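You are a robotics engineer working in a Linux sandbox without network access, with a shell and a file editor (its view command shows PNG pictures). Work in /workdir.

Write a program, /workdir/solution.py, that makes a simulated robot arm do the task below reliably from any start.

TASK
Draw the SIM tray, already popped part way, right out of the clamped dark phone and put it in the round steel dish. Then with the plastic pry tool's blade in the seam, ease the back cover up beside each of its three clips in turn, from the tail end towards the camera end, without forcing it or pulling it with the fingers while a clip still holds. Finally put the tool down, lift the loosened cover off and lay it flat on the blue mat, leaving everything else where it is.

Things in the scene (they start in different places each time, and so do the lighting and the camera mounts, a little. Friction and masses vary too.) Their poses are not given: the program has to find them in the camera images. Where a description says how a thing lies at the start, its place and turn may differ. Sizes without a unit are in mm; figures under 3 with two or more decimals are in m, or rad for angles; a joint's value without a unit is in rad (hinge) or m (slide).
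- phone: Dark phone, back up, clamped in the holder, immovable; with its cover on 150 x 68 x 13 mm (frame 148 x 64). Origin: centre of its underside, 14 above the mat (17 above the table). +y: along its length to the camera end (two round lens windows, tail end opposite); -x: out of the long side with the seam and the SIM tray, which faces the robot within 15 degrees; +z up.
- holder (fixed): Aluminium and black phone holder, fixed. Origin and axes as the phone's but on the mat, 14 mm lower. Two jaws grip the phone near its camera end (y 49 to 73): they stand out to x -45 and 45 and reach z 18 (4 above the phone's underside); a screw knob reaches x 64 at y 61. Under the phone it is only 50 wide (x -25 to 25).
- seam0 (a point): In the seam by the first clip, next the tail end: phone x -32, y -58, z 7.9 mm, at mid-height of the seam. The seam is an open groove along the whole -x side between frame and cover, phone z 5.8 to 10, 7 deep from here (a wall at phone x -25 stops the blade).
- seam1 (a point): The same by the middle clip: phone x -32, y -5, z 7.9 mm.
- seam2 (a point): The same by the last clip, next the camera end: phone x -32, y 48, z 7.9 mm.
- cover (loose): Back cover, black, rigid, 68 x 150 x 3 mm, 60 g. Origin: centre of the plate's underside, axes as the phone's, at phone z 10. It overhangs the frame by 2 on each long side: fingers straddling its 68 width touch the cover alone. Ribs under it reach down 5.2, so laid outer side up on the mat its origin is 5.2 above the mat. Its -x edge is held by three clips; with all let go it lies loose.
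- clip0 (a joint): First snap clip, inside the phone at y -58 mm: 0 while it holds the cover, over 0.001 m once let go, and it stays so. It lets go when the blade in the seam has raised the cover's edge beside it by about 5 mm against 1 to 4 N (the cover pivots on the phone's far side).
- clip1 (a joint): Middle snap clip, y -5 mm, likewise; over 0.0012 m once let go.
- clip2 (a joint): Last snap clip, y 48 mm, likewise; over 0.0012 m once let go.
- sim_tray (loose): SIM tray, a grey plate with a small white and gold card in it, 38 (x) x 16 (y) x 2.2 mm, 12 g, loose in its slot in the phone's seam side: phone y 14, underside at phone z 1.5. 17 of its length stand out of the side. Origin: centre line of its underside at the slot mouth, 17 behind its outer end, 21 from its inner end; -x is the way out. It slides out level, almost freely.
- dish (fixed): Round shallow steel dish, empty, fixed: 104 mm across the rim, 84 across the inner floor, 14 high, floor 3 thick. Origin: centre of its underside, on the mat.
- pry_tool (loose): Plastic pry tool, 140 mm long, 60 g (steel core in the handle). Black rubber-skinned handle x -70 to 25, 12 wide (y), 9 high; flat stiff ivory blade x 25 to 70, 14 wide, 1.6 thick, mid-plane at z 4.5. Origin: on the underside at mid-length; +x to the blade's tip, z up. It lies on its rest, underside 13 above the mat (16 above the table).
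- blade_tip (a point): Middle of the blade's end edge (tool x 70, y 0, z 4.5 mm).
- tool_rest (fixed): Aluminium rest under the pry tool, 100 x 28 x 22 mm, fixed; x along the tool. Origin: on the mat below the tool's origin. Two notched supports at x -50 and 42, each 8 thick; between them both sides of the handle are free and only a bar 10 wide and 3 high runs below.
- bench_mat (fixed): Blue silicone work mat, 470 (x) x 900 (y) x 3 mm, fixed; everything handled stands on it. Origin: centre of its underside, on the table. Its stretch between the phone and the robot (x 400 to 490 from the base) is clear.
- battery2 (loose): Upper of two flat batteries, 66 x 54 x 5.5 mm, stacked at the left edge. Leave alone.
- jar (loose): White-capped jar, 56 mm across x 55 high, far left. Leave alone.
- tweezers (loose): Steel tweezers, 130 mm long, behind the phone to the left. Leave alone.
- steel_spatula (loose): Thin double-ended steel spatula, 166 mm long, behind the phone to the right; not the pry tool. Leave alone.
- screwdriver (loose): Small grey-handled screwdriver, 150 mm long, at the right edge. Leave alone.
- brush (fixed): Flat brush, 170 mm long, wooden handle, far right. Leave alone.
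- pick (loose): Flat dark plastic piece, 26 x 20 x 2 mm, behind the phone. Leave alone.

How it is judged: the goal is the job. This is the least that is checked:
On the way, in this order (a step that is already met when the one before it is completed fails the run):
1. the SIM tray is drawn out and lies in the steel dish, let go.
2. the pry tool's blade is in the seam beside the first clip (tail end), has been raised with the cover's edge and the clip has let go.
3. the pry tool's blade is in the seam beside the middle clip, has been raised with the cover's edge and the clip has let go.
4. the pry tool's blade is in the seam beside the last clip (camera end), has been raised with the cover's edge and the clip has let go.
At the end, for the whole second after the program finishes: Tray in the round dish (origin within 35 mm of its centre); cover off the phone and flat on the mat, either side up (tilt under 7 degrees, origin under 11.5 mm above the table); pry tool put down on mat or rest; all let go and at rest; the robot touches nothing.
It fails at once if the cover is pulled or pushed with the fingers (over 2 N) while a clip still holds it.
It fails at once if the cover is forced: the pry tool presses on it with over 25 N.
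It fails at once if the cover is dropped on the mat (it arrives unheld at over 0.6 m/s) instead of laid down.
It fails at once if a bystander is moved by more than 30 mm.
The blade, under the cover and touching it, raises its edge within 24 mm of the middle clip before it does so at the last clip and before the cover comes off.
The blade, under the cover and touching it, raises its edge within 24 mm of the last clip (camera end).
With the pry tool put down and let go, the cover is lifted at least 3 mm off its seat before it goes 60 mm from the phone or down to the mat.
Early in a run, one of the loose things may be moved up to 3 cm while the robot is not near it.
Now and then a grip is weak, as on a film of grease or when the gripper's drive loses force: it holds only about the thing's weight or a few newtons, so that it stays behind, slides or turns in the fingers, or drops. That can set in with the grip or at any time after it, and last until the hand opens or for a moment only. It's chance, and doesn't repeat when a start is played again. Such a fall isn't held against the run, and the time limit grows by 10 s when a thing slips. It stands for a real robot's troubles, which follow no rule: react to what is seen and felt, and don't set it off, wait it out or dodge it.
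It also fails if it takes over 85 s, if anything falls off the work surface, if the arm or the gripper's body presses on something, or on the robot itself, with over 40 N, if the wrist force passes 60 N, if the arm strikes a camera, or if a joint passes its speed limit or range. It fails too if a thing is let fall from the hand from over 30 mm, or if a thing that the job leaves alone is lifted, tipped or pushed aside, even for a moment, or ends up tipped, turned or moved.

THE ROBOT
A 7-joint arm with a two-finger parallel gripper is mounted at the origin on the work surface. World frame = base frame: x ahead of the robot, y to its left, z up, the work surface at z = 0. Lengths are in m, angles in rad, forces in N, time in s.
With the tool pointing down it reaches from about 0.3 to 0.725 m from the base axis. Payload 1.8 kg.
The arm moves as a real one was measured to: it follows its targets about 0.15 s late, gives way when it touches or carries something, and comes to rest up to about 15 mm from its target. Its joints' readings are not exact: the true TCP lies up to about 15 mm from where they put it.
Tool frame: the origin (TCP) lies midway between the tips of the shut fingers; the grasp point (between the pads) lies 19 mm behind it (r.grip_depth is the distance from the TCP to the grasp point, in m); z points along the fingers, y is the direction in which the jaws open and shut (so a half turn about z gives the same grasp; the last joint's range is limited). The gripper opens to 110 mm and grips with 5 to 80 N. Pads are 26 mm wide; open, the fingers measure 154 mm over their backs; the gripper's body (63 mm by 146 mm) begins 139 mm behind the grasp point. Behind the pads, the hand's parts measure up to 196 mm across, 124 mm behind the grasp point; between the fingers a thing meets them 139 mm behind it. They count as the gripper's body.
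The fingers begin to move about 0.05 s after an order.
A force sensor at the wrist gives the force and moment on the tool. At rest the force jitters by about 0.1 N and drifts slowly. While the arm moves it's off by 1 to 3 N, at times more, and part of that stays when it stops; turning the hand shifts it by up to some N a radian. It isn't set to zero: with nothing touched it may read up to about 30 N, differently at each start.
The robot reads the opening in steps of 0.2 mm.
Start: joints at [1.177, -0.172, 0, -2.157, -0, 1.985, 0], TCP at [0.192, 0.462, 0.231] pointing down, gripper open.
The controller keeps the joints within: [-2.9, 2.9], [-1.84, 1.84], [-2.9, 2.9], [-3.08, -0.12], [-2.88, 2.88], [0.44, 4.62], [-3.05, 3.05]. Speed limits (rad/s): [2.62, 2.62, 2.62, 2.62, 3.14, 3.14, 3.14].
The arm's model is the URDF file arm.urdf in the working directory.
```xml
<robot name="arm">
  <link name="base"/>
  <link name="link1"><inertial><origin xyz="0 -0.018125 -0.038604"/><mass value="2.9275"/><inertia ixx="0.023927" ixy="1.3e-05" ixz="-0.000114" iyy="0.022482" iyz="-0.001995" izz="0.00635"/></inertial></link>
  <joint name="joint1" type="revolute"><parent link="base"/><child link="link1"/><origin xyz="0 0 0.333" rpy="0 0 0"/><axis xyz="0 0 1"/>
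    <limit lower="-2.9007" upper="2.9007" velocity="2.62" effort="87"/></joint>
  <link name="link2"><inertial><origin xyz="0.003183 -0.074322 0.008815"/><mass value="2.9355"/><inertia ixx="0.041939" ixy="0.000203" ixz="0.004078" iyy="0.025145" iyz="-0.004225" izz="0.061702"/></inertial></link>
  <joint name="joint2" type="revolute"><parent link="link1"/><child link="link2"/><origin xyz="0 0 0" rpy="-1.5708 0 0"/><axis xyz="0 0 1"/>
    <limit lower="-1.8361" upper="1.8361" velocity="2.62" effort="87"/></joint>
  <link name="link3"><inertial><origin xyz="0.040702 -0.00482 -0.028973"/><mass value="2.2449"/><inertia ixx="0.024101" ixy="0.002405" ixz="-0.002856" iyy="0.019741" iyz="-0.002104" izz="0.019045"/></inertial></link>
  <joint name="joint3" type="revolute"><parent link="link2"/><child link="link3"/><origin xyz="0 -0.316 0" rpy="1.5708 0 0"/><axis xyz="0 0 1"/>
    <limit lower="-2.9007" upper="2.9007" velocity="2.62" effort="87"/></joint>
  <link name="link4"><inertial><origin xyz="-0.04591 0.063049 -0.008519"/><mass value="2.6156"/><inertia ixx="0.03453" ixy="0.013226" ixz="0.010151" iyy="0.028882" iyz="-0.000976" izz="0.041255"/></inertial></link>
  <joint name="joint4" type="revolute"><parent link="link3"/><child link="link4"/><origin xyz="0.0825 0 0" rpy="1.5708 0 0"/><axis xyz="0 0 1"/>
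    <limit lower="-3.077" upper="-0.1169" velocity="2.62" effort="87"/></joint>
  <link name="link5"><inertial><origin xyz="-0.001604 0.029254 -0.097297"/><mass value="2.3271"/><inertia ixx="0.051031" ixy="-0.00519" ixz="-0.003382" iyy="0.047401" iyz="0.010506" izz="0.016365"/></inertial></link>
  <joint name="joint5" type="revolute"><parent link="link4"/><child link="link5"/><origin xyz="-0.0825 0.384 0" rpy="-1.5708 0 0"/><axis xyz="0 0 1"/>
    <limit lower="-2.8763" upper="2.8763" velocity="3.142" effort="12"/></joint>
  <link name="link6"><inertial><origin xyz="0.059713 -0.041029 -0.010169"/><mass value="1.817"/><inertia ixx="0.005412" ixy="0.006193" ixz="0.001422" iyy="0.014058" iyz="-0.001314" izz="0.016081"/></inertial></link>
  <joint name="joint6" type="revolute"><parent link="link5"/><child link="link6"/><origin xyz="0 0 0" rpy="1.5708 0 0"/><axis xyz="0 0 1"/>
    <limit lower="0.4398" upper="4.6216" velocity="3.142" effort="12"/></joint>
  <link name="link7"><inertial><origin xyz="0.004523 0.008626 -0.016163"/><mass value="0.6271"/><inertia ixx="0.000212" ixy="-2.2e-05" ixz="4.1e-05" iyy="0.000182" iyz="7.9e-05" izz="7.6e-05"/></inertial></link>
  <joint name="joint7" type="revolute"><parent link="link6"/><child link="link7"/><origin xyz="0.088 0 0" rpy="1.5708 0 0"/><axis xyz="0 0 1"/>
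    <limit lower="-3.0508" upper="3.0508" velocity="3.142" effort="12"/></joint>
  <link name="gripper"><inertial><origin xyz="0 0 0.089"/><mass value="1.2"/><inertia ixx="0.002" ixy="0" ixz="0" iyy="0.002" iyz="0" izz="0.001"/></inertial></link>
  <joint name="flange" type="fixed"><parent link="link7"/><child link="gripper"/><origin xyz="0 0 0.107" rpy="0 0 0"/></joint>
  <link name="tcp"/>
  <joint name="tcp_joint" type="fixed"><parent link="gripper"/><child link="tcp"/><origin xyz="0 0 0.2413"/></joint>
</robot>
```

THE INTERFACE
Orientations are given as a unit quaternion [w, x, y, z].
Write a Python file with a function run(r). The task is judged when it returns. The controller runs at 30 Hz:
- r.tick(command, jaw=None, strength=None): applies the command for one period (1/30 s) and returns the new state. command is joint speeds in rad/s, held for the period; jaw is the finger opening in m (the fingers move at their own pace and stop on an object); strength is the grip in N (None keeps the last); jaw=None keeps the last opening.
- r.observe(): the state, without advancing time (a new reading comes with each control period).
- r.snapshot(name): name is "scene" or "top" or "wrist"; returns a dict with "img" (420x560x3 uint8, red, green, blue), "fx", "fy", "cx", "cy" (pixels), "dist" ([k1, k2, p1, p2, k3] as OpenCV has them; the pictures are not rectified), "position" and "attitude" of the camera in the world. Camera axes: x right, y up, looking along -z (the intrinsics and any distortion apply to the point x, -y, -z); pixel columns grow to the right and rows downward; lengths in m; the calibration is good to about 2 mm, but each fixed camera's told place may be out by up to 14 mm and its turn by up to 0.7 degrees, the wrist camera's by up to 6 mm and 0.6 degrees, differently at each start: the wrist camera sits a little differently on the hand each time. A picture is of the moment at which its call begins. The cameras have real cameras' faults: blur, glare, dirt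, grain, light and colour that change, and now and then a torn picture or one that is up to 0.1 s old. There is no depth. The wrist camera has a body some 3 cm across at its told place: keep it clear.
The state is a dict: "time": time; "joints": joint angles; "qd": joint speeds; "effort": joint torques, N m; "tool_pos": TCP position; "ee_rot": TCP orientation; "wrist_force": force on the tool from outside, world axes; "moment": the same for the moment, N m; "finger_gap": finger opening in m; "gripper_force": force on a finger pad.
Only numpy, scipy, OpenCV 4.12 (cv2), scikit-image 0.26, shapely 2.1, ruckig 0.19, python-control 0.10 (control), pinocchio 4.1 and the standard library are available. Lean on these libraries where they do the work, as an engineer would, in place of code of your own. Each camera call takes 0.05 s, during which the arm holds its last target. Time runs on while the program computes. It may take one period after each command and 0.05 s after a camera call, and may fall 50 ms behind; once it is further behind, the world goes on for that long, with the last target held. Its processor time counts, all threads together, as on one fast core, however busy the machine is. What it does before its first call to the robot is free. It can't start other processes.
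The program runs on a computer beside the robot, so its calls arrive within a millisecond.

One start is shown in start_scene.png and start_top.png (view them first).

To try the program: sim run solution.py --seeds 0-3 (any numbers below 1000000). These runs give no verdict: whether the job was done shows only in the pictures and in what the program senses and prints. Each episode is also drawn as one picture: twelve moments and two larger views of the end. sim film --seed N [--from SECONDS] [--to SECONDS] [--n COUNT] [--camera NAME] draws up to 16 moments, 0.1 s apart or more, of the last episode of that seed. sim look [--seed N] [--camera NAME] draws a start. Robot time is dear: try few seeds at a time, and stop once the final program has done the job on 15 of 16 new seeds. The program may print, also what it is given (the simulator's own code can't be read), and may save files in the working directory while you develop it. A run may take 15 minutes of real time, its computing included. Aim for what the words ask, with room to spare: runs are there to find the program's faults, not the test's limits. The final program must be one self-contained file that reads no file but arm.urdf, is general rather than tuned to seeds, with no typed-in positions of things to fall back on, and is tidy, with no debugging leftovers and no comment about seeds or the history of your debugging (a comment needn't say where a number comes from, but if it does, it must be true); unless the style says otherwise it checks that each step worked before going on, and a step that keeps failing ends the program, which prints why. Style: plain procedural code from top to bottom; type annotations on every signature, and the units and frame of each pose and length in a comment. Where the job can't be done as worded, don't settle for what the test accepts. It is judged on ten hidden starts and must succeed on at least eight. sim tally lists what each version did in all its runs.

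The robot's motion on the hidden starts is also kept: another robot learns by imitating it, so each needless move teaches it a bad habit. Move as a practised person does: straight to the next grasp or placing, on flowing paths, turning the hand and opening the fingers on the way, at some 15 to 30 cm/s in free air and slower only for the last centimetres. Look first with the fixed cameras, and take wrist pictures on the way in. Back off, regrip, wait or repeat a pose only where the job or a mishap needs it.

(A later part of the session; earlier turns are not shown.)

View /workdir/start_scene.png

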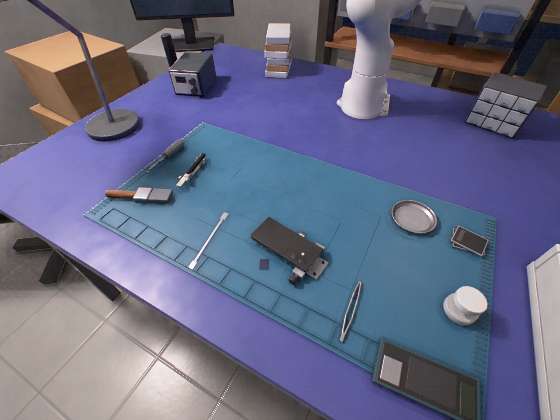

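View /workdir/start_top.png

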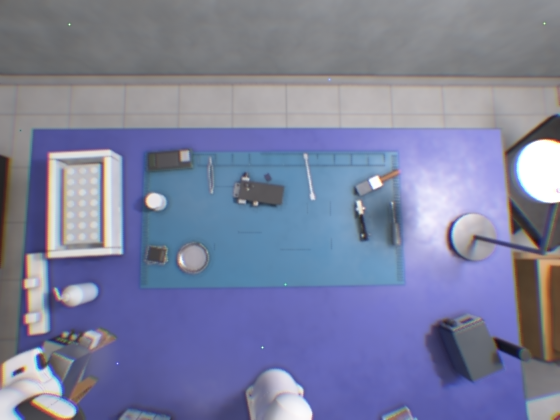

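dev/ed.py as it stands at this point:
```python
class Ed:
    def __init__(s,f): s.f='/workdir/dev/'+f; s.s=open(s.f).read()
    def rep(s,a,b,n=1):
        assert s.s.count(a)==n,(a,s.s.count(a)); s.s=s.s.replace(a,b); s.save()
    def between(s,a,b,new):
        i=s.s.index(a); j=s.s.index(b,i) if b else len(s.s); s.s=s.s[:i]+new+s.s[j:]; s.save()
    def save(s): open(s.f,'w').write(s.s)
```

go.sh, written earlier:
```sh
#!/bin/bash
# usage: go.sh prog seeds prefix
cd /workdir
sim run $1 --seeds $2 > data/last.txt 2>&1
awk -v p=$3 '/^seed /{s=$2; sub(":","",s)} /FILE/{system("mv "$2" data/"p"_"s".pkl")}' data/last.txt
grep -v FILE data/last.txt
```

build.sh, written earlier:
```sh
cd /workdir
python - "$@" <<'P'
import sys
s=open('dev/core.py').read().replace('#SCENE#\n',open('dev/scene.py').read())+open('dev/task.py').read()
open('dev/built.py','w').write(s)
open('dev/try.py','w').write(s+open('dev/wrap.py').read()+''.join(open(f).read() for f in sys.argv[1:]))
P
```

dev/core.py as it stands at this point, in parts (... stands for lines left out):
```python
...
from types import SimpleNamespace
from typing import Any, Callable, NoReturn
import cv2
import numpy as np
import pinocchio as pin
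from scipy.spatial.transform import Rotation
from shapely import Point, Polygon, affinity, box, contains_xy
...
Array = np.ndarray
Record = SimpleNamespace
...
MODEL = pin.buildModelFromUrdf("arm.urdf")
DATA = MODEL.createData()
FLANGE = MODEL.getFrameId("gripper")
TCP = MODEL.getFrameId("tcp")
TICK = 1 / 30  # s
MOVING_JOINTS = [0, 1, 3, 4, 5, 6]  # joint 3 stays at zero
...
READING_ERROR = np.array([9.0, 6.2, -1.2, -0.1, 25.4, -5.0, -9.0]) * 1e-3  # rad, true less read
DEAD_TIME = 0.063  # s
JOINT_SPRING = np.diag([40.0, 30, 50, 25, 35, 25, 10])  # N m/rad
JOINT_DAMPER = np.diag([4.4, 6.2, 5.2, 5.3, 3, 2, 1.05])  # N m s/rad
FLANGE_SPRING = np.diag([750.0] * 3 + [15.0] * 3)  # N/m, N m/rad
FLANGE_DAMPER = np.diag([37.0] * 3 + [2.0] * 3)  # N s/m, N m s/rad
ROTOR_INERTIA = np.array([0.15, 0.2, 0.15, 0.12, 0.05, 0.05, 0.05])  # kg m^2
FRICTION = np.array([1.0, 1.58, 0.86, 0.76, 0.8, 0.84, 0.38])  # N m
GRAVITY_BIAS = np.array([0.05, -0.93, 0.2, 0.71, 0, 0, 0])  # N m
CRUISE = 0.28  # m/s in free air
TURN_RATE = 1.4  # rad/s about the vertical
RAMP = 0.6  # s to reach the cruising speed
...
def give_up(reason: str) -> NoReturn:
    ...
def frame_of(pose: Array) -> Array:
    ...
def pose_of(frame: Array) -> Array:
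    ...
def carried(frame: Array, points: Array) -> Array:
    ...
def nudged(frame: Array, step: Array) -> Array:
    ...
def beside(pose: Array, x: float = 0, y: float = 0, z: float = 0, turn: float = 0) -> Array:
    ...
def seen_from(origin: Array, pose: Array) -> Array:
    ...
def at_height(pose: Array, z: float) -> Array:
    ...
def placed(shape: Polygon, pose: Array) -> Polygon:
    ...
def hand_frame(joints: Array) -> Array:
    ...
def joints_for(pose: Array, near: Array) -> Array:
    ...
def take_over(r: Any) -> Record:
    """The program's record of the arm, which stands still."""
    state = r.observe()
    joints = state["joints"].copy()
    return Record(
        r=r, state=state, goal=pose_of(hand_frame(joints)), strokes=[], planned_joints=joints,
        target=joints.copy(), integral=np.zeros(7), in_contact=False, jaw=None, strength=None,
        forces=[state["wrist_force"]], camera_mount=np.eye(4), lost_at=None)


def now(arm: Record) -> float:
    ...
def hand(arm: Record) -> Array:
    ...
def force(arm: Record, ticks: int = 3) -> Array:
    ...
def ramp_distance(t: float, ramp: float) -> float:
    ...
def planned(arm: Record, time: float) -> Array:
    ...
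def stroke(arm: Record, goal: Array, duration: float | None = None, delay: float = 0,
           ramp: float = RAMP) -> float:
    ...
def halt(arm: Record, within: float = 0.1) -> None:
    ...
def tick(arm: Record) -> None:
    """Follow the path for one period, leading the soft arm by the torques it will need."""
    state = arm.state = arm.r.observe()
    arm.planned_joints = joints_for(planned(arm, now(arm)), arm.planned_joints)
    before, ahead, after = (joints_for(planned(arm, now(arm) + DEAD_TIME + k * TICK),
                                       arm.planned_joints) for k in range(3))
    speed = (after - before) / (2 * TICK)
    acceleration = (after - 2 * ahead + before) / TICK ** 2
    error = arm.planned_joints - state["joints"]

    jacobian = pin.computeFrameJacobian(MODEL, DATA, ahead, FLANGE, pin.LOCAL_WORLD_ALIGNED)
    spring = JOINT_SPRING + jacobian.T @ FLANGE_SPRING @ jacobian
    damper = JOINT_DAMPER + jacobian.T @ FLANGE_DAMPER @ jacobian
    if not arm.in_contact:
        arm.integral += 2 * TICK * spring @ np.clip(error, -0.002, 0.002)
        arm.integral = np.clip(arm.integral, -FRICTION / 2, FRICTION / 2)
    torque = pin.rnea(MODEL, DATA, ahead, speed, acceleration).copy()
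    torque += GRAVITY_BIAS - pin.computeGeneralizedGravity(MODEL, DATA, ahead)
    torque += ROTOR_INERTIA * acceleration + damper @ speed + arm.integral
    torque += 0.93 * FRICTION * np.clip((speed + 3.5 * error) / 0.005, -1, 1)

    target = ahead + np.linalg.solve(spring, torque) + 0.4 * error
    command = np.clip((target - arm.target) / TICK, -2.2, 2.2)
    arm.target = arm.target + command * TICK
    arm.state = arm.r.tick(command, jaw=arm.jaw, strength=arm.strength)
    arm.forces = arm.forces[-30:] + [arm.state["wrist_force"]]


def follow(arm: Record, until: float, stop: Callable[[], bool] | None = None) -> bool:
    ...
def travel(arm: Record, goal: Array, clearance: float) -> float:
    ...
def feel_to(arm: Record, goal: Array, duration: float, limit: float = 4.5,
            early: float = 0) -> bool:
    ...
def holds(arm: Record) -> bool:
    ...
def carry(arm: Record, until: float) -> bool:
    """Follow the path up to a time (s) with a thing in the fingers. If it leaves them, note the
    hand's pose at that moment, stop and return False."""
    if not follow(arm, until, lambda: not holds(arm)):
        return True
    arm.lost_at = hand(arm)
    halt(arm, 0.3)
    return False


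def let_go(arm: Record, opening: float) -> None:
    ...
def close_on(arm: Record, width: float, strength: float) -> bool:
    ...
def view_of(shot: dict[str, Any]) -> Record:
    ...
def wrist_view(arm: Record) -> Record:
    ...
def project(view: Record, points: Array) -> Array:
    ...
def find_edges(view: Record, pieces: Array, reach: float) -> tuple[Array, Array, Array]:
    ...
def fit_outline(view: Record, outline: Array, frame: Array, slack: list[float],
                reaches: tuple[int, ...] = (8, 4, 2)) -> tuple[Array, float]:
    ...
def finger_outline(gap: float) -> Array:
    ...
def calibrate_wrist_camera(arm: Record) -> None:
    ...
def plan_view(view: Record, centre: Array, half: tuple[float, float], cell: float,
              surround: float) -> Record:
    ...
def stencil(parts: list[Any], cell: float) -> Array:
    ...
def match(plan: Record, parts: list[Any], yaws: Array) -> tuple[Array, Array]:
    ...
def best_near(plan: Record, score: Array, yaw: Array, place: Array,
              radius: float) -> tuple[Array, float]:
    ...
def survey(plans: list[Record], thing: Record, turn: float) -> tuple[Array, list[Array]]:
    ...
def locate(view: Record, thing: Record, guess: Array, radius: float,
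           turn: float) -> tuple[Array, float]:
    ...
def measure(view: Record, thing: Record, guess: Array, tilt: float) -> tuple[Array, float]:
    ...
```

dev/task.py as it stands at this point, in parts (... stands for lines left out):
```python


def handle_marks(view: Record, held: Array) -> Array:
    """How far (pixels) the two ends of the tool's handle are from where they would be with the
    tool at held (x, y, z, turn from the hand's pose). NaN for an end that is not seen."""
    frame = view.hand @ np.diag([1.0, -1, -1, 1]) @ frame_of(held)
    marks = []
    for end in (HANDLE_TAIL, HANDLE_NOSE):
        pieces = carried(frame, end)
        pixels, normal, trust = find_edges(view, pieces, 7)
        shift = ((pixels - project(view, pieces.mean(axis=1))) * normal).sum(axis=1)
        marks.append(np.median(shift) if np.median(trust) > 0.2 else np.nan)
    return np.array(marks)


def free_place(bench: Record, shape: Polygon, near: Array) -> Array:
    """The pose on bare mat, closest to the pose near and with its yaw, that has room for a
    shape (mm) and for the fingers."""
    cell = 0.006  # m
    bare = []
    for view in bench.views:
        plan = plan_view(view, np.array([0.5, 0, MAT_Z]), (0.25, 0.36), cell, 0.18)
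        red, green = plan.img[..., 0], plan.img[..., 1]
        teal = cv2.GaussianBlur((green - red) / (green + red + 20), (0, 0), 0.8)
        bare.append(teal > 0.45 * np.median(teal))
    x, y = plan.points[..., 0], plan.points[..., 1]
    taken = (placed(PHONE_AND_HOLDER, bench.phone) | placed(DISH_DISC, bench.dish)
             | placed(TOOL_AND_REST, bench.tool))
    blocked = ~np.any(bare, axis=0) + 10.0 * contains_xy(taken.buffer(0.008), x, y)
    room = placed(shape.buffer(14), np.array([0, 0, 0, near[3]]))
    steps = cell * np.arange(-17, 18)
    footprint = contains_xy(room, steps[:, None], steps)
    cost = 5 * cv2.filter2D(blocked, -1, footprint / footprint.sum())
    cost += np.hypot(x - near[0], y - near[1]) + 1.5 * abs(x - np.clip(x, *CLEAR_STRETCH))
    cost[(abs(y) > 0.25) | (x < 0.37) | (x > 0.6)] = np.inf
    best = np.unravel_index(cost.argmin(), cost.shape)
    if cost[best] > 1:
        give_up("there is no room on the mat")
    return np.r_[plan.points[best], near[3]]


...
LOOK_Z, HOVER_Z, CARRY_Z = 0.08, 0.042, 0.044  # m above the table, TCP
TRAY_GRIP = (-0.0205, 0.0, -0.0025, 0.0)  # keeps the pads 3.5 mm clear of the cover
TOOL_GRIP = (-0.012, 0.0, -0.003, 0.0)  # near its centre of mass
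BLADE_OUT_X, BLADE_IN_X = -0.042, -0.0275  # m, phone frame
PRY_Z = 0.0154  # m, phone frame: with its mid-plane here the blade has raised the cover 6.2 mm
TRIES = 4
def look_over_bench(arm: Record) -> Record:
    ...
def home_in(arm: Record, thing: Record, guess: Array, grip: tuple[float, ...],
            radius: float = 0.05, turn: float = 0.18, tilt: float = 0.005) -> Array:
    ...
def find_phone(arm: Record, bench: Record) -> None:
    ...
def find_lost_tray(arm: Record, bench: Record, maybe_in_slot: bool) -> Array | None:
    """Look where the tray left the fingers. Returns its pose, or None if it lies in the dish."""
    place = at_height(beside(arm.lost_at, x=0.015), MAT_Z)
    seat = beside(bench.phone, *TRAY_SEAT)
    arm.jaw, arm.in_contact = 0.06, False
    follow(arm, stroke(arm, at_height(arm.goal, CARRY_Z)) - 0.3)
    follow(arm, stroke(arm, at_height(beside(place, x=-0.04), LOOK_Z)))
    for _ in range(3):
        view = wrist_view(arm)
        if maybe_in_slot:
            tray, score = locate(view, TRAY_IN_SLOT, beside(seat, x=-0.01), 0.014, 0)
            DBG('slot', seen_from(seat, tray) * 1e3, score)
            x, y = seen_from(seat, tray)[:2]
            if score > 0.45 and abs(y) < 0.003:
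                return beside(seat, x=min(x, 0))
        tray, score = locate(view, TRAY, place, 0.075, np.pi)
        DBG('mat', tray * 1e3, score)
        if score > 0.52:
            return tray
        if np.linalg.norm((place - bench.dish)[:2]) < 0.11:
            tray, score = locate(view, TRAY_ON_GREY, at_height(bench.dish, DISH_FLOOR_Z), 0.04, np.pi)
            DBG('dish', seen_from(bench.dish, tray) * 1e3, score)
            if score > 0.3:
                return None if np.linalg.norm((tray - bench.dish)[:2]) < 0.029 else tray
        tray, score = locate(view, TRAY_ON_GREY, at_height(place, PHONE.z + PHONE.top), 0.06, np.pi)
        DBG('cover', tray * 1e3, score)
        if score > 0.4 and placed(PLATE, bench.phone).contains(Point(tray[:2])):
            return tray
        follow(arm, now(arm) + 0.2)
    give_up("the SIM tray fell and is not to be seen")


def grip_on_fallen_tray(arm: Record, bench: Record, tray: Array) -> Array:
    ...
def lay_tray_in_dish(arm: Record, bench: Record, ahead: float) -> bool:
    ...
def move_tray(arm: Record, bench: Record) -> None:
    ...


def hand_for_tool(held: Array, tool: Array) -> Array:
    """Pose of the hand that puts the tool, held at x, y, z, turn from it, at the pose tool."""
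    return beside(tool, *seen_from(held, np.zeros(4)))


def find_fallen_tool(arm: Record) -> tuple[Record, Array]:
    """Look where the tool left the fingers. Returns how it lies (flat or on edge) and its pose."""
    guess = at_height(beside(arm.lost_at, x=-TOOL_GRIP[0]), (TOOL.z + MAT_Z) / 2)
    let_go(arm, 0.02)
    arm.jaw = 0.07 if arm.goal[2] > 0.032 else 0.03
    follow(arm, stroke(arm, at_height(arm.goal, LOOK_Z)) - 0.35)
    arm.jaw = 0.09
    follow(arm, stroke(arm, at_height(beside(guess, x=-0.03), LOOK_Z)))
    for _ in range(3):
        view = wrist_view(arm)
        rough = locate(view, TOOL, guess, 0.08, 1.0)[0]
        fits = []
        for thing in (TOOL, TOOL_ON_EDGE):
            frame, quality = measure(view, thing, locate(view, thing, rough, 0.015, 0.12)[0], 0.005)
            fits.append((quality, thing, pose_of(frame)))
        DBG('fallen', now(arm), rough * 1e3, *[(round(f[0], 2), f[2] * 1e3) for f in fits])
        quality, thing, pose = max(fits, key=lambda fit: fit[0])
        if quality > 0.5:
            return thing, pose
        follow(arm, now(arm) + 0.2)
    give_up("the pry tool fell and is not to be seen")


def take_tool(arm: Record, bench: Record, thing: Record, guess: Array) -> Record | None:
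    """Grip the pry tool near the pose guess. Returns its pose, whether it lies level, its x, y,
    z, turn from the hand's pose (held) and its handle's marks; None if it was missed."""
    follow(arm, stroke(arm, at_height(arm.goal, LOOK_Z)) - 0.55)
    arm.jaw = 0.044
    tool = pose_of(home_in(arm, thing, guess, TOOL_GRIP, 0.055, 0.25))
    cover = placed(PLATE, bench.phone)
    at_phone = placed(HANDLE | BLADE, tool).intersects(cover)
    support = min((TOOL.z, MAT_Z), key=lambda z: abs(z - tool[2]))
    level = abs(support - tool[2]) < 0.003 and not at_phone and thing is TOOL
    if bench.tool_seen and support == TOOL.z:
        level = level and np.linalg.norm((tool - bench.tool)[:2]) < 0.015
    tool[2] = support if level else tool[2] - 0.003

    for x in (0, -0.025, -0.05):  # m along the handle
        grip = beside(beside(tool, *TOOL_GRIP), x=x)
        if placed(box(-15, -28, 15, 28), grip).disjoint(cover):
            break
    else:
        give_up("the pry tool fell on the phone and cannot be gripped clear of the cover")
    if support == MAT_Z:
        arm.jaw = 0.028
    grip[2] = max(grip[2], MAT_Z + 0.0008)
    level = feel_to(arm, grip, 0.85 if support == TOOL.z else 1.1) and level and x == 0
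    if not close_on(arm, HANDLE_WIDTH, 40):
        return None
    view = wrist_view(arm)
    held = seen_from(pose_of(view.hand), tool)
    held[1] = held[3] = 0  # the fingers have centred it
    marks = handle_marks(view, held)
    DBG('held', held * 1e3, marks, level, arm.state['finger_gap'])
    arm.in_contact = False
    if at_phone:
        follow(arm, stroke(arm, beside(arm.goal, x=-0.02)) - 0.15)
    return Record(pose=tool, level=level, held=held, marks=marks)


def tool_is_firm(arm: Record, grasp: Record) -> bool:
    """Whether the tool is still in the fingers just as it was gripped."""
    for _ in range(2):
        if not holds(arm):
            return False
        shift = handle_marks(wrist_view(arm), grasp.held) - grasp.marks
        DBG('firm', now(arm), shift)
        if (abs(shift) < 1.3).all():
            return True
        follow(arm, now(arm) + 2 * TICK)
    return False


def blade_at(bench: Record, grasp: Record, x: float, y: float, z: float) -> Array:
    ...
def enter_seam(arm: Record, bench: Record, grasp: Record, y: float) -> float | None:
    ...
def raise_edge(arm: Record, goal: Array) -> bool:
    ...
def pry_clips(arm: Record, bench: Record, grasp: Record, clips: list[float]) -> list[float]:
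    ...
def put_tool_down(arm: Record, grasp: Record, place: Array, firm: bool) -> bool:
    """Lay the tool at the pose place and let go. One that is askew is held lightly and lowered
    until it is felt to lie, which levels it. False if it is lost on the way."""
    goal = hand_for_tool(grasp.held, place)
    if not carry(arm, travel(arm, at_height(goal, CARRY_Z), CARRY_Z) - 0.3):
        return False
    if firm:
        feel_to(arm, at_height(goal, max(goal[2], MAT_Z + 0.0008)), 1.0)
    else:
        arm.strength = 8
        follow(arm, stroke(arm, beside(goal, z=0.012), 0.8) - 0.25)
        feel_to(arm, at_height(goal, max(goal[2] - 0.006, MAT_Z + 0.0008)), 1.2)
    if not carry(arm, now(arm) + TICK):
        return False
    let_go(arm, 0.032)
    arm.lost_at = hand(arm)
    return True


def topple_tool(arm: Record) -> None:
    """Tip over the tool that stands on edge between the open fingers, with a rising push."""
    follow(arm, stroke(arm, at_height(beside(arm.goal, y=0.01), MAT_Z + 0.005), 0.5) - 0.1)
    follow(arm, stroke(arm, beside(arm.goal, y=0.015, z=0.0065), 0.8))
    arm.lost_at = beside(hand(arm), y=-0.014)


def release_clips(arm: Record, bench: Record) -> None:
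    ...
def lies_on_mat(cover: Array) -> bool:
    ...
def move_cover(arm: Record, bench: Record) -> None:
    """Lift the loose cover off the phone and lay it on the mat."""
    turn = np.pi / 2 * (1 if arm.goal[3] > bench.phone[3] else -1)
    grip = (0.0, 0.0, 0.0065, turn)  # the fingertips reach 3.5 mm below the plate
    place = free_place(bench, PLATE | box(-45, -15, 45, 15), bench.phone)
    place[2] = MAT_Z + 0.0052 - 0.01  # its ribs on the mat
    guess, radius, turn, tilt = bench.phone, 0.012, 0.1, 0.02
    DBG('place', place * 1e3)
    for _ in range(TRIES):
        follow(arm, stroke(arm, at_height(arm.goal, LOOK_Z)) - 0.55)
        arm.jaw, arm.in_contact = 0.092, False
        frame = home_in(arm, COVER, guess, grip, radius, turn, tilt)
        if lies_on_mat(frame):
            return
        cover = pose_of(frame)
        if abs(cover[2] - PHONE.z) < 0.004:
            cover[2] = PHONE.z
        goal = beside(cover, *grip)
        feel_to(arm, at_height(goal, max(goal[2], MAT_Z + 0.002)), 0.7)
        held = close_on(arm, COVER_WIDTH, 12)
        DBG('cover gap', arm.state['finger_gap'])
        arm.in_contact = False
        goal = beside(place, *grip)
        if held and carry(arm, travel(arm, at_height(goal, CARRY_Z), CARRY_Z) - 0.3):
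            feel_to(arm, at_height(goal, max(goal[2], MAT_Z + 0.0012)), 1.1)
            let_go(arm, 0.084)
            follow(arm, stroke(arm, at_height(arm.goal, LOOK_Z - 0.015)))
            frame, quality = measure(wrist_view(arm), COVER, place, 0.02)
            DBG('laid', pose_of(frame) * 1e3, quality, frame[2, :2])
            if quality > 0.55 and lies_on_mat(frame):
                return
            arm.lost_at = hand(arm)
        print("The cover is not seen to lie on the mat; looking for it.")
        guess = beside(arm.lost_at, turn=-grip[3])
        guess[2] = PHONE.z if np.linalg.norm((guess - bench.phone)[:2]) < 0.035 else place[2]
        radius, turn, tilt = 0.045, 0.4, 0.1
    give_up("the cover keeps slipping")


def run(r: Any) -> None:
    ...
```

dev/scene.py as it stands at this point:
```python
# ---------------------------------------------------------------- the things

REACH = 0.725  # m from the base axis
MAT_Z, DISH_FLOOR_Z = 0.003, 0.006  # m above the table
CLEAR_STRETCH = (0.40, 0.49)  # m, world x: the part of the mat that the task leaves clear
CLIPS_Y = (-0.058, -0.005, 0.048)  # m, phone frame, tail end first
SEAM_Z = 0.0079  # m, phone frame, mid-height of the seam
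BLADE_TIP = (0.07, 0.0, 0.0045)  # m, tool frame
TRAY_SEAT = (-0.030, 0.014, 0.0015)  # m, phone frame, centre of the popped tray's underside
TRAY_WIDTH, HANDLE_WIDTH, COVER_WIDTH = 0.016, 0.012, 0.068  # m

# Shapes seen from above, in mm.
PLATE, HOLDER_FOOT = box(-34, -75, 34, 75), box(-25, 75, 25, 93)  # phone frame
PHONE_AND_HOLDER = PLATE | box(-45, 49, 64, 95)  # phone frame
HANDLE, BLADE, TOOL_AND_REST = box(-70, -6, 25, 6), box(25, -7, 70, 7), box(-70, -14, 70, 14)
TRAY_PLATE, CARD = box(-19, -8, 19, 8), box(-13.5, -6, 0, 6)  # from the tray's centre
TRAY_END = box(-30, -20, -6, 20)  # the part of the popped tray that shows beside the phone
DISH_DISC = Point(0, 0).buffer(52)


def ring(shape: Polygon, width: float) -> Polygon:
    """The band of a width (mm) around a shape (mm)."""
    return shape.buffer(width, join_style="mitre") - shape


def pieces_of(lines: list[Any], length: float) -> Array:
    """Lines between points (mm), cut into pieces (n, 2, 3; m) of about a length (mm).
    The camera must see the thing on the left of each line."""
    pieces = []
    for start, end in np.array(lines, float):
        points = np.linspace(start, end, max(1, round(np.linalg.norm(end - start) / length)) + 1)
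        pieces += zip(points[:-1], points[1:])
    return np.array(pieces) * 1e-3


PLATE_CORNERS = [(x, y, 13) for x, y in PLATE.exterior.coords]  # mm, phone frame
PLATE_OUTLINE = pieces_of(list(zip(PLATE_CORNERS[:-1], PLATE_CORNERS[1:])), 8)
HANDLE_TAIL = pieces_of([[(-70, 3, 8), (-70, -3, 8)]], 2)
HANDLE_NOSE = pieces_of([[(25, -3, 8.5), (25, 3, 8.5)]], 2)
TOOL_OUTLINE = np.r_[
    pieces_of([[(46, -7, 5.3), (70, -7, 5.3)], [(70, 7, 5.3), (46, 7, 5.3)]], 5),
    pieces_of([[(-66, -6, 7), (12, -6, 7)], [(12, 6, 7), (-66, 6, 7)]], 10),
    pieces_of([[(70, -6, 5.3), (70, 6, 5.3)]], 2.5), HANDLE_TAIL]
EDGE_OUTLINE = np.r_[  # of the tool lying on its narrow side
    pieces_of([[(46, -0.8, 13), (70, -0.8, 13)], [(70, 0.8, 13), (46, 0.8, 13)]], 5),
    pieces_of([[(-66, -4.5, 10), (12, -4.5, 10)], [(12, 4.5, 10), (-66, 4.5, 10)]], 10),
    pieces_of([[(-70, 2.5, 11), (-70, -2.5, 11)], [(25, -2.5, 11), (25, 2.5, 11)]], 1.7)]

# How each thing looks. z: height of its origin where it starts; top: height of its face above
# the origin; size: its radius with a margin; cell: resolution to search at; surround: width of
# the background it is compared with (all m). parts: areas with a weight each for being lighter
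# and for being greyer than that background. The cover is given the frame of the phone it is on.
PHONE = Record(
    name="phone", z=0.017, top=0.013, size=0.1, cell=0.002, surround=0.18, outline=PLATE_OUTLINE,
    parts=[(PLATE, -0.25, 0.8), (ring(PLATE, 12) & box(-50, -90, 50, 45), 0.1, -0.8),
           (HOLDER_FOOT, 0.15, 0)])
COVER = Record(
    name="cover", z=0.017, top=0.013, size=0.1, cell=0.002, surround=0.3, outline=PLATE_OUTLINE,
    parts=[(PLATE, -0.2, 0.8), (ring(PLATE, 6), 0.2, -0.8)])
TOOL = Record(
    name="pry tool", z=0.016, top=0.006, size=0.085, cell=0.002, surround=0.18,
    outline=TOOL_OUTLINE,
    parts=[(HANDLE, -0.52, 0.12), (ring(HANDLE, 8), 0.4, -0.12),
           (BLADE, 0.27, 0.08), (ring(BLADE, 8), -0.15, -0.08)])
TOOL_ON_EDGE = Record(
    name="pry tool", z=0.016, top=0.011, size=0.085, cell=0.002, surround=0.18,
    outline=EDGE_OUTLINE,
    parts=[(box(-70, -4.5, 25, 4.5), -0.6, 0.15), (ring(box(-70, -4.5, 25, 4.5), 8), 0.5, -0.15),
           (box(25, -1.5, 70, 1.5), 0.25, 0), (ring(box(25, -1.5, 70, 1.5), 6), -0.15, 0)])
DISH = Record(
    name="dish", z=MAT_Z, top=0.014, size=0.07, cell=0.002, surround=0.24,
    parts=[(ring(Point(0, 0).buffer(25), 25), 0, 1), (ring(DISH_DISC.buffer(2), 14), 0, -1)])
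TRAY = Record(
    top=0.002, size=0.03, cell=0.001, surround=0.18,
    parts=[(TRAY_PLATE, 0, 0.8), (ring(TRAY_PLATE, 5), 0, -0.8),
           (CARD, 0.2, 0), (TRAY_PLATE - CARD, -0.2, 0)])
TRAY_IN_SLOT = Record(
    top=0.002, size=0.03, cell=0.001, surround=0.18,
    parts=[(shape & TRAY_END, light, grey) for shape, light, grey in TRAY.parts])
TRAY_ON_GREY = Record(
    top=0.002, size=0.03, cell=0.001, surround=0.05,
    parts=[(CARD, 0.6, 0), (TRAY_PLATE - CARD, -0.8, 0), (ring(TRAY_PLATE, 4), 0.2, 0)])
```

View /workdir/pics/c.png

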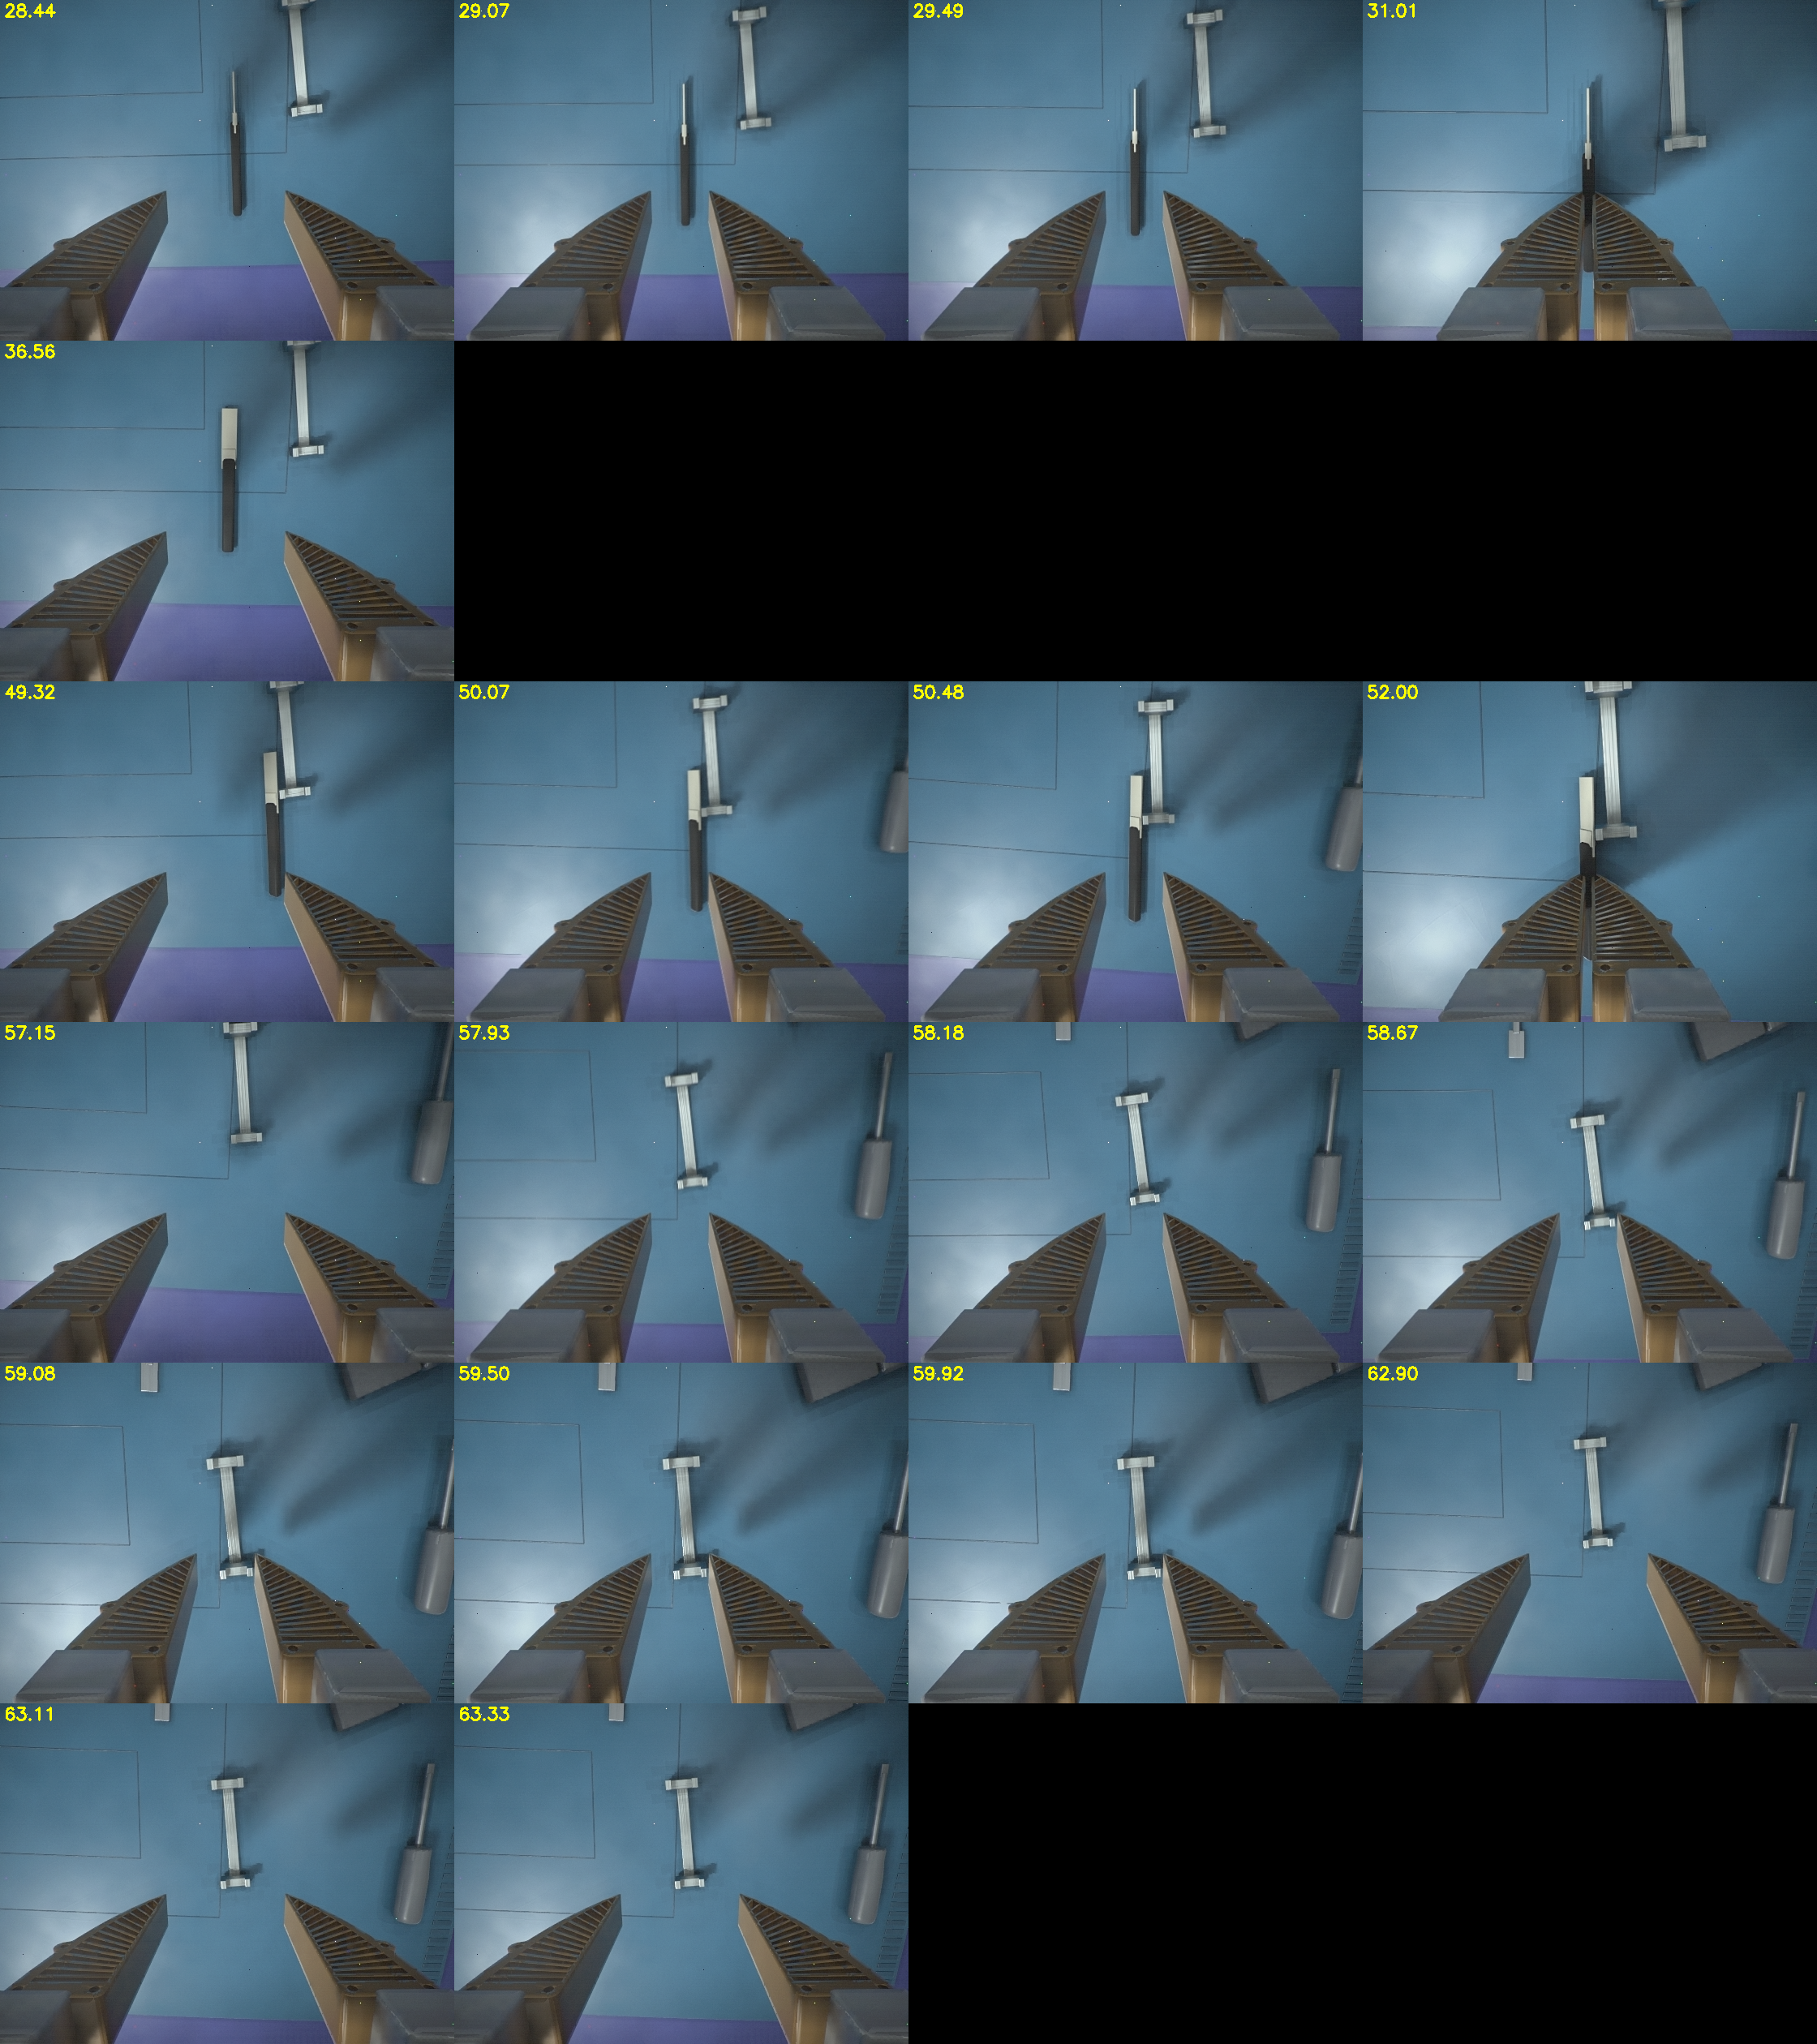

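```bash
cd /workdir/dev; python - <<'E'
from ed import Ed
c=Ed('core.py')
c.rep('''    arm.forces = arm.forces[-30:] + [arm.state["wrist_force"]]
''','''    arm.forces = arm.forces[-30:] + [arm.state["wrist_force"]]
    if arm.jaw == 0 and holds(arm):
        arm.last_held_at = hand(arm)
''')
c.rep("lost_at=None","last_held_at=None")
c.rep('''If it leaves them, note the
    hand's pose at that moment, stop and return False."""''','''If it leaves them, stop
    and return False."""''')
c.rep("    arm.lost_at = hand(arm)\n","",2)
s=Ed('scene.py')
s.rep("HANDLE_NOSE = pieces_of([[(25, -3, 8.5), (25, 3, 8.5)]], 2)\n","")
s.rep("pieces_of([[(-70, 2.5, 11), (-70, -2.5, 11)], [(25, -2.5, 11), (25, 2.5, 11)]], 1.7)]","pieces_of([[(-70, 2.5, 11), (-70, -2.5, 11)]], 1.7),\n    pieces_of([[(70, -0.45, 13), (70, 0.45, 13)]], 0.3)]")
t=Ed('task.py')
t.between('def handle_marks','def free_place','''def tail_mark(view: Record, held: Array) -> float:
    """How far (pixels) the end of the tool's handle is from where it would be with the tool at
    held (x, y, z, turn from the hand's pose). NaN if it is not seen."""
    pieces = carried(view.hand @ np.diag([1.0, -1, -1, 1]) @ frame_of(held), HANDLE_TAIL)
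    pixels, normal, trust = find_edges(view, pieces, 7)
    shift = ((pixels - project(view, pieces.mean(axis=1))) * normal).sum(axis=1)
    return float(np.median(shift)) if np.median(trust) > 0.2 else np.nan


''')
t.rep("marks = handle_marks(view, held)","mark = tail_mark(view, held)")
t.rep("held * 1e3, marks,","held * 1e3, mark,")
t.rep("marks=marks","mark=mark");t.rep("its handle's marks","its tail mark")
t.rep("handle_marks(wrist_view(arm), grasp.held) - grasp.marks","tail_mark(wrist_view(arm), grasp.held) - grasp.mark")
t.rep("(abs(shift) < 1.3).all()","abs(shift) < 1.3")
t.rep("close_on(arm, HANDLE_WIDTH, 40)","close_on(arm, HANDLE_WIDTH, 40 if level else 20)")
t.rep("    let_go(arm, 0.032)\n    arm.lost_at = hand(arm)\n","    let_go(arm, 0.032)\n")
t.rep("    arm.lost_at = beside(hand(arm), y=-0.014)\n","")
t.rep("            arm.lost_at = hand(arm)\n","")
t.between('def find_fallen_tool','def take_tool','''def find_fallen_tool(arm: Record) -> tuple[Record, Array]:
    """Look where the tool left the fingers, from higher up if need be. Returns how it lies
    (flat or on edge) and its pose."""
    guess = at_height(beside(arm.last_held_at, x=-TOOL_GRIP[0]), (TOOL.z + MAT_Z) / 2)
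    let_go(arm, 0.03)
    follow(arm, stroke(arm, at_height(arm.goal, LOOK_Z)) - 0.35)
    arm.jaw = 0.09
    for height, radius, turn in ((LOOK_Z, 0.08, 1.0), (LOOK_Z, 0.08, 1.6), (0.16, 0.15, 1.6)):
        follow(arm, stroke(arm, at_height(beside(guess, x=-0.4 * radius), height)))
        view = wrist_view(arm)
        rough = locate(view, TOOL, guess, radius, turn)[0]
        fits = []
        for thing in (TOOL, TOOL_ON_EDGE):
            start, score = locate(view, thing, rough, 0.015, 0.12)
            frame, quality = measure(view, thing, start, 0.005)
            fits.append((quality * (score > 0.35), thing, pose_of(frame)))
            DBG('fallen', now(arm), score, quality, pose_of(frame) * 1e3)
        quality, thing, pose = max(fits, key=lambda fit: fit[0])
        if quality > 0.5:
            return thing, pose
    give_up("the pry tool fell and is not to be seen")


''')
t.s=t.s.replace("arm.lost_at","arm.last_held_at");t.save()
E
cat > fault.py <<'E'

import os as _os
def _claim():
    for k,f in enumerate(FAULT_LIST):
        try: _os.close(_os.open('/workdir/data/claim_%d'%k,_os.O_CREAT|_os.O_EXCL)); return f
        except FileExistsError: pass
_F=dict(plan=None,n=0,closed=False,t=0)
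def FAULT(s,jaw,strength):
    if _F['plan'] is None: _F['plan']=list(_claim()); print('FAULTS',_F['plan'])
    t=s.r.observe()['time']
    if jaw==0 and not _F['closed']: _F['n']+=1;_F['t']=t
    _F['closed']=jaw==0
    for n,delay,dur,w in _F['plan']:
        if jaw==0 and _F['n']==n and delay<t-_F['t']<delay+dur: return w,strength
    return jaw,strength
E
cat > inj.sh <<'E'
cd /workdir; rm -f data/claim_*; echo "FAULT_LIST=$2" > dev/fl.py; bash dev/build.sh dev/fl.py dev/fault.py; dev/go.sh dev/try.py $1 r | grep -v "drawn, pic\|printed:" | cut -c1-170
E
cd ..; bash dev/inj.sh 7-10 "[[(1,.5,.5,.0175)],[(1,1.5,.2,.019)],[(2,3.3,30,.0119)],[(3,1.0,.3,.071)]]"
```

```text
seed 7: ran (58.17 s, 0.42 s of it while the program computed)
  peaks (forces smoothed over 0.04 s; joint_speed as a share of its limit): {'wrist_N': 3.24, 'joint_speed': 0.58}
    FAULTS [(2, 3.3, 30, 0.0119)]
    phone 2.5583 guess [ 556.7   79.3   17.  -140. ] start [ 562.7   85.3   17.  -140. ] found [ 562.3   84.7   16.2 -125.9] 0.8
    phone 3.0083 guess [ 556.7   79.3   17.  -140. ] start [ 562.3   84.7   16.2 -125.9] found [ 562.5   84.9   17.1 -127.9] 0.89
    dish [ 489.8  268.1    3.  -127.9] [ 487.8  266.1    3.  -127.9] 0.4955
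    pry tool 10.0083 guess [ 493.5 -218.1   16.  -280. ] start [ 495.5 -226.1   16.  -280. ] found [ 496.5 -225.9   16.5 -256.3] 0.65
    pry tool 10.4583 guess [ 493.5 -218.1   16.  -280. ] start [ 496.5 -225.9   16.5 -256.3] found [ 496.3 -226.    16.7 -260.2] 1.0
    held [12.1  0.   3.   0. ] -0.2343 True 0.0092
    firm 12.325 -0.0366
    firm 14.275 0.0303
    firm 15.9917 -2.9534
    firm 16.075 -2.9611
    The pry tool is not firmly in the fingers; taking it again.
    fallen 21.7583 0.687 0.9706 [ 495.6 -226.3   16.6 -251.8]
    fallen 21.7583 0.5573 0.4688 [ 495.  -228.    13.1 -326.1]
    pry tool 22.4 guess [ 495.6 -226.3   16.6 -251.8] start [ 495.6 -226.3   16.6 -251.8] found [ 495.7 -226.4   16.9 -252.6] 0.94
    pry tool 22.8167 guess [ 495.6 -226.3   16.6 -251.8] start [ 495.7 -226.4   16.9 -252.6] found [ 495.6 -226.4   14.1 -252.7] 0.97
    held [12.1  0.   3.   0. ] -0.4452 True 0.0092
    firm 24.6833 0.032
    firm 26.6333 0.0737
    firm 28.35 -2.1385
    firm 28.4333 -2.1335
    The pry tool is not firmly in the fingers; taking it again.
    fallen 34.15 0.6864 0.9706 [ 495.5 -226.4   16.5 -254. ]
    fallen 34.15 0.5576 0.4688 [ 495.1 -228.1   13.7 -340.8]
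    pry tool 34.7833 guess [ 495.5 -226.4   16.5 -254. ] start [ 495.5 -226.4   16.5 -254. ] found [ 495.4 -226.4   16.8 -254.8] 0.97
    pry tool 35.2 guess [ 495.5 -226.4   16.5 -254. ] start [ 495.4 -226.4   16.8 -254.8] found [ 495.5 -226.4   16.9 -255.1] 1.0
    held [12.1  0.   3.   0. ] -0.4196 True 0.0069
    firm 37.0667 -0.0312
    firm 39.0167 0.0611
    firm 40.7333 -0.9794
    firm 43.0833 -0.7519
    firm 45.4333 -0.7402
    place [ 458.    84.    -1.8 -127.9]
    cover 51.6833 guess [ 562.5   84.9   17.  -127.9] start [ 562.5   84.9   17.  -127.9] found [ 562.7   86.5   11.3 -134.1] 0.76
    cover 52.1 guess [ 562.5   84.9   17.  -127.9] start [ 562.7   86.5   11.3 -134.1] found [ 562.9   86.1   11.8 -132.5] 0.74
    cover gap 0.0638
    laid [ 457.8   84.2   -7.7 -123.6] 0.8519 [0.  0.1]
    Done.
seed 8: ran (37.43 s, 0.57 s of it while the program computed)
  peaks (forces smoothed over 0.04 s; joint_speed as a share of its limit): {'wrist_N': 3.12, 'joint_speed': 0.45}
    FAULTS [(3, 1.0, 0.3, 0.071)]
    phone 2.6833 guess [628.1 104.   17.  140. ] start [622.1 112.   17.  140. ] found [621.4 112.5  16.5 149.7] 0.91
    phone 3.1333 guess [628.1 104.   17.  140. ] start [621.4 112.5  16.5 149.7] found [621.9 112.6  17.2 156.6] 0.76
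    dish [516.6 338.4   3.  156.6] [510.6 340.4   3.  156.6] 0.6433
    The SIM tray is not in the fingers; looking for it.
    slot [-15.2  12.    0.   -0. ] 0.1471
    mat [  548.2   359.5     3.  -1010.1] 0.3821
    dish [ 11.1 -26.    3.  750. ] 0.939
    pry tool 11.7917 guess [ 530.1 -194.    16.  -420. ] start [ 536.1 -196.    16.  -361.2] found [ 537.  -194.5   15.9 -377.6] 0.71
    pry tool 12.2417 guess [ 530.1 -194.    16.  -420. ] start [ 537.  -194.5   15.9 -377.6] found [ 536.7 -194.9   15.8 -380.8] 1.0
    held [12.  0.  3.  0.] 0.0379 True 0.0069
    firm 14.1083 0.0729
    firm 15.8917 0.0469
    firm 17.6083 -0.8969
    firm 19.9583 -0.0562
    firm 22.3083 -0.0897
    place [488.  114.   -1.8 156.6]
    cover 28.3917 guess [621.8 112.6  17.  156.6] start [621.8 112.6  17.  156.6] found [621.2 113.3  14.3 154.2] 0.94
    cover 28.8083 guess [621.8 112.6  17.  156.6] start [621.2 113.3  14.3 154.2] found [621.2 113.3  11.5 153.4] 0.91
    cover gap 0.0638
    laid [489.6 119.7   6.3  49.3] 0.2778 [-0.  0.]
    The cover is not seen to lie on the mat; looking for it.
    cover 34.1417 guess [489.9 113.5  -1.8 156.4] start [533.9 105.5  -1.8 306.4] found [535.3 106.4  -2.9 319.5] 0.17
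    cover 34.3917 guess [489.9 113.5  -1.8 156.4] start [533.9 105.5  -1.8 256.4] found [532.6 106.2  -0.3 231.9] 0.13
    cover 34.6417 guess [489.9 113.5  -1.8 156.4] start [533.9 105.5  -1.8 256.4] found [533.5 106.7  -1.3 244.6] 0.17
    cover 34.8917 guess [489.9 113.5  -1.8 156.4] start [533.9 105.5  -1.8 256.4] found [531.1 106.9  -2.5 216.1] 0.15
    cover 35.1417 guess [489.9 113.5  -1.8 156.4] start [533.9 105.5  -1.8 256.4] found [532.2 106.4  -0.7 226.3] 0.15
    cover 35.3917 guess [489.9 113.5  -1.8 156.4] start [533.9 105.5  -1.8 256.4] found [531.1 107.2  -3.4 215.5] 0.15
    cover 35.6417 guess [489.9 113.5  -1.8 156.4] start [533.9 105.5  -1.8 256.4] found [533.3 106.7  -1.6 241.7] 0.17
    Stopped: the wrist camera does not show the cover.
seed 9: ran (41.58 s, 0.71 s of it while the program computed)
  peaks (forces smoothed over 0.04 s; joint_speed as a share of its limit): {'wrist_N': 4.6, 'joint_speed': 0.34}
    FAULTS [(1, 1.5, 0.2, 0.019)]
    phone 2.9833 guess [510.6 -99.1  17.  140. ] start [ 508.6 -103.1   17.   140. ] found [ 508.  -103.6   13.   153.6] 0.85
    phone 3.4333 guess [510.6 -99.1  17.  140. ] start [ 508.  -103.6   13.   153.6] found [ 507.7 -102.9   13.9  157.5] 0.85
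    The SIM tray is not in the fingers; looking for it.
    slot [ -7.1 -13.6   0.   -0. ] 0.4803
    mat [ 449.9 -112.4    3.   240.9] 0.9039
    The SIM tray is not in the fingers; looking for it.
    mat [ 449.9 -112.4    3.   252.5] 0.9032
    dish [ 571.7 -247.3    3.   252.5] [ 571.7 -249.3    3.   252.5] 0.6441
    pry tool 17.6417 guess [482.9 211.3  16.    0. ] start [484.9 213.3  16.    0. ] found [486.8 212.4  18.6  25.3] 0.62
    pry tool 18.0917 guess [482.9 211.3  16.    0. ] start [486.8 212.4  18.6  25.3] found [486.7 212.7  18.8  28.3] 0.97
    held [12.1  0.   3.   0. ] -2.7585 True 0.0092
    firm 19.9583 0.0555
    firm 22.3417 0.0419
    firm 24.0583 -0.0852
    firm 26.4083 -0.0879
    firm 28.7583 -0.1234
    place [ 410.  -138.    -1.8  157.5]
    cover 34.7417 guess [ 508.8 -102.7   17.   157.5] start [ 508.8 -104.7   17.   157.5] found [ 507.8 -103.    16.8  153.8] 0.76
    cover 35.1583 guess [ 508.8 -102.7   17.   157.5] start [ 507.8 -103.    16.8  153.8] found [ 508.4 -103.5   20.4  157.8] 0.85
    cover 35.575 guess [ 508.8 -102.7   17.   157.5] start [ 508.4 -103.5   20.4  157.8] found [ 508.2 -102.4   20.   157.8] 0.83
    cover gap 0.0654
    laid [ 409.9 -138.8    1.2  158. ] 0.963 [-0. -0.]
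    Done.
seed 10: ran (37.87 s, 0.17 s of it while the program computed)
  peaks (forces smoothed over 0.04 s; joint_speed as a share of its limit): {'wrist_N': 1.89, 'joint_speed': 0.61}
    FAULTS [(1, 0.5, 0.5, 0.0175)]
    phone 2.5833 guess [ 577.9   76.1   17.  -140. ] start [ 579.9   76.1   17.  -190. ] found [ 580.1   76.6   16.9 -175.1] 0.85
    phone 3.0333 guess [ 577.9   76.1   17.  -140. ] start [ 580.1   76.6   16.9 -175.1] found [ 579.9   76.6   16.9 -171.8] 0.83
    The SIM tray is not in the fingers; looking for it.
    slot [-13.1   0.5   0.    0. ] 0.9642
    dish [ 498.4 -172.9    3.  -171.8] [ 498.4 -180.9    3.  -171.8] 0.7287
    pry tool 14.5833 guess [466.  312.9  16.    0. ] start [460.  308.9  16.    0. ] found [461.5 308.1  15.8  11.1] 0.85
    pry tool 15.0333 guess [466.  312.9  16.    0. ] start [461.5 308.1  15.8  11.1] found [460.9 308.2  10.4  14. ] 1.0
    pry tool 15.45 guess [466.  312.9  16.    0. ] start [460.9 308.2  10.4  14. ] found [461.5 308.3  16.   12.2] 1.0
    pry tool 15.8667 guess [466.  312.9  16.    0. ] start [461.5 308.3  16.   12.2] found [461.3 308.3  15.8  12.7] 1.0
    held [12.2  0.   3.   0. ] 0.5818 True 0.0092
    firm 17.7333 0.0008
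    firm 19.65 0.0503
    firm 21.3667 -0.4347
    firm 23.7167 -0.3491
    firm 26.0667 -0.4149
    place [ 476.    78.    -1.8 -171.8]
    cover 31.4167 guess [ 579.9   76.6   17.  -171.8] start [ 579.9   74.6   17.  -171.8] found [ 579.    75.1   14.7 -167.1] 0.89
    cover 31.8333 guess [ 579.9   76.6   17.  -171.8] start [ 579.    75.1   14.7 -167.1] found [ 579.1   75.    14.8 -165.2] 0.96
    cover gap 0.0654
    laid [ 475.6   79.2   -3.4 -170.9] 0.963 [-0. -0.]
    Done.
4 run
```

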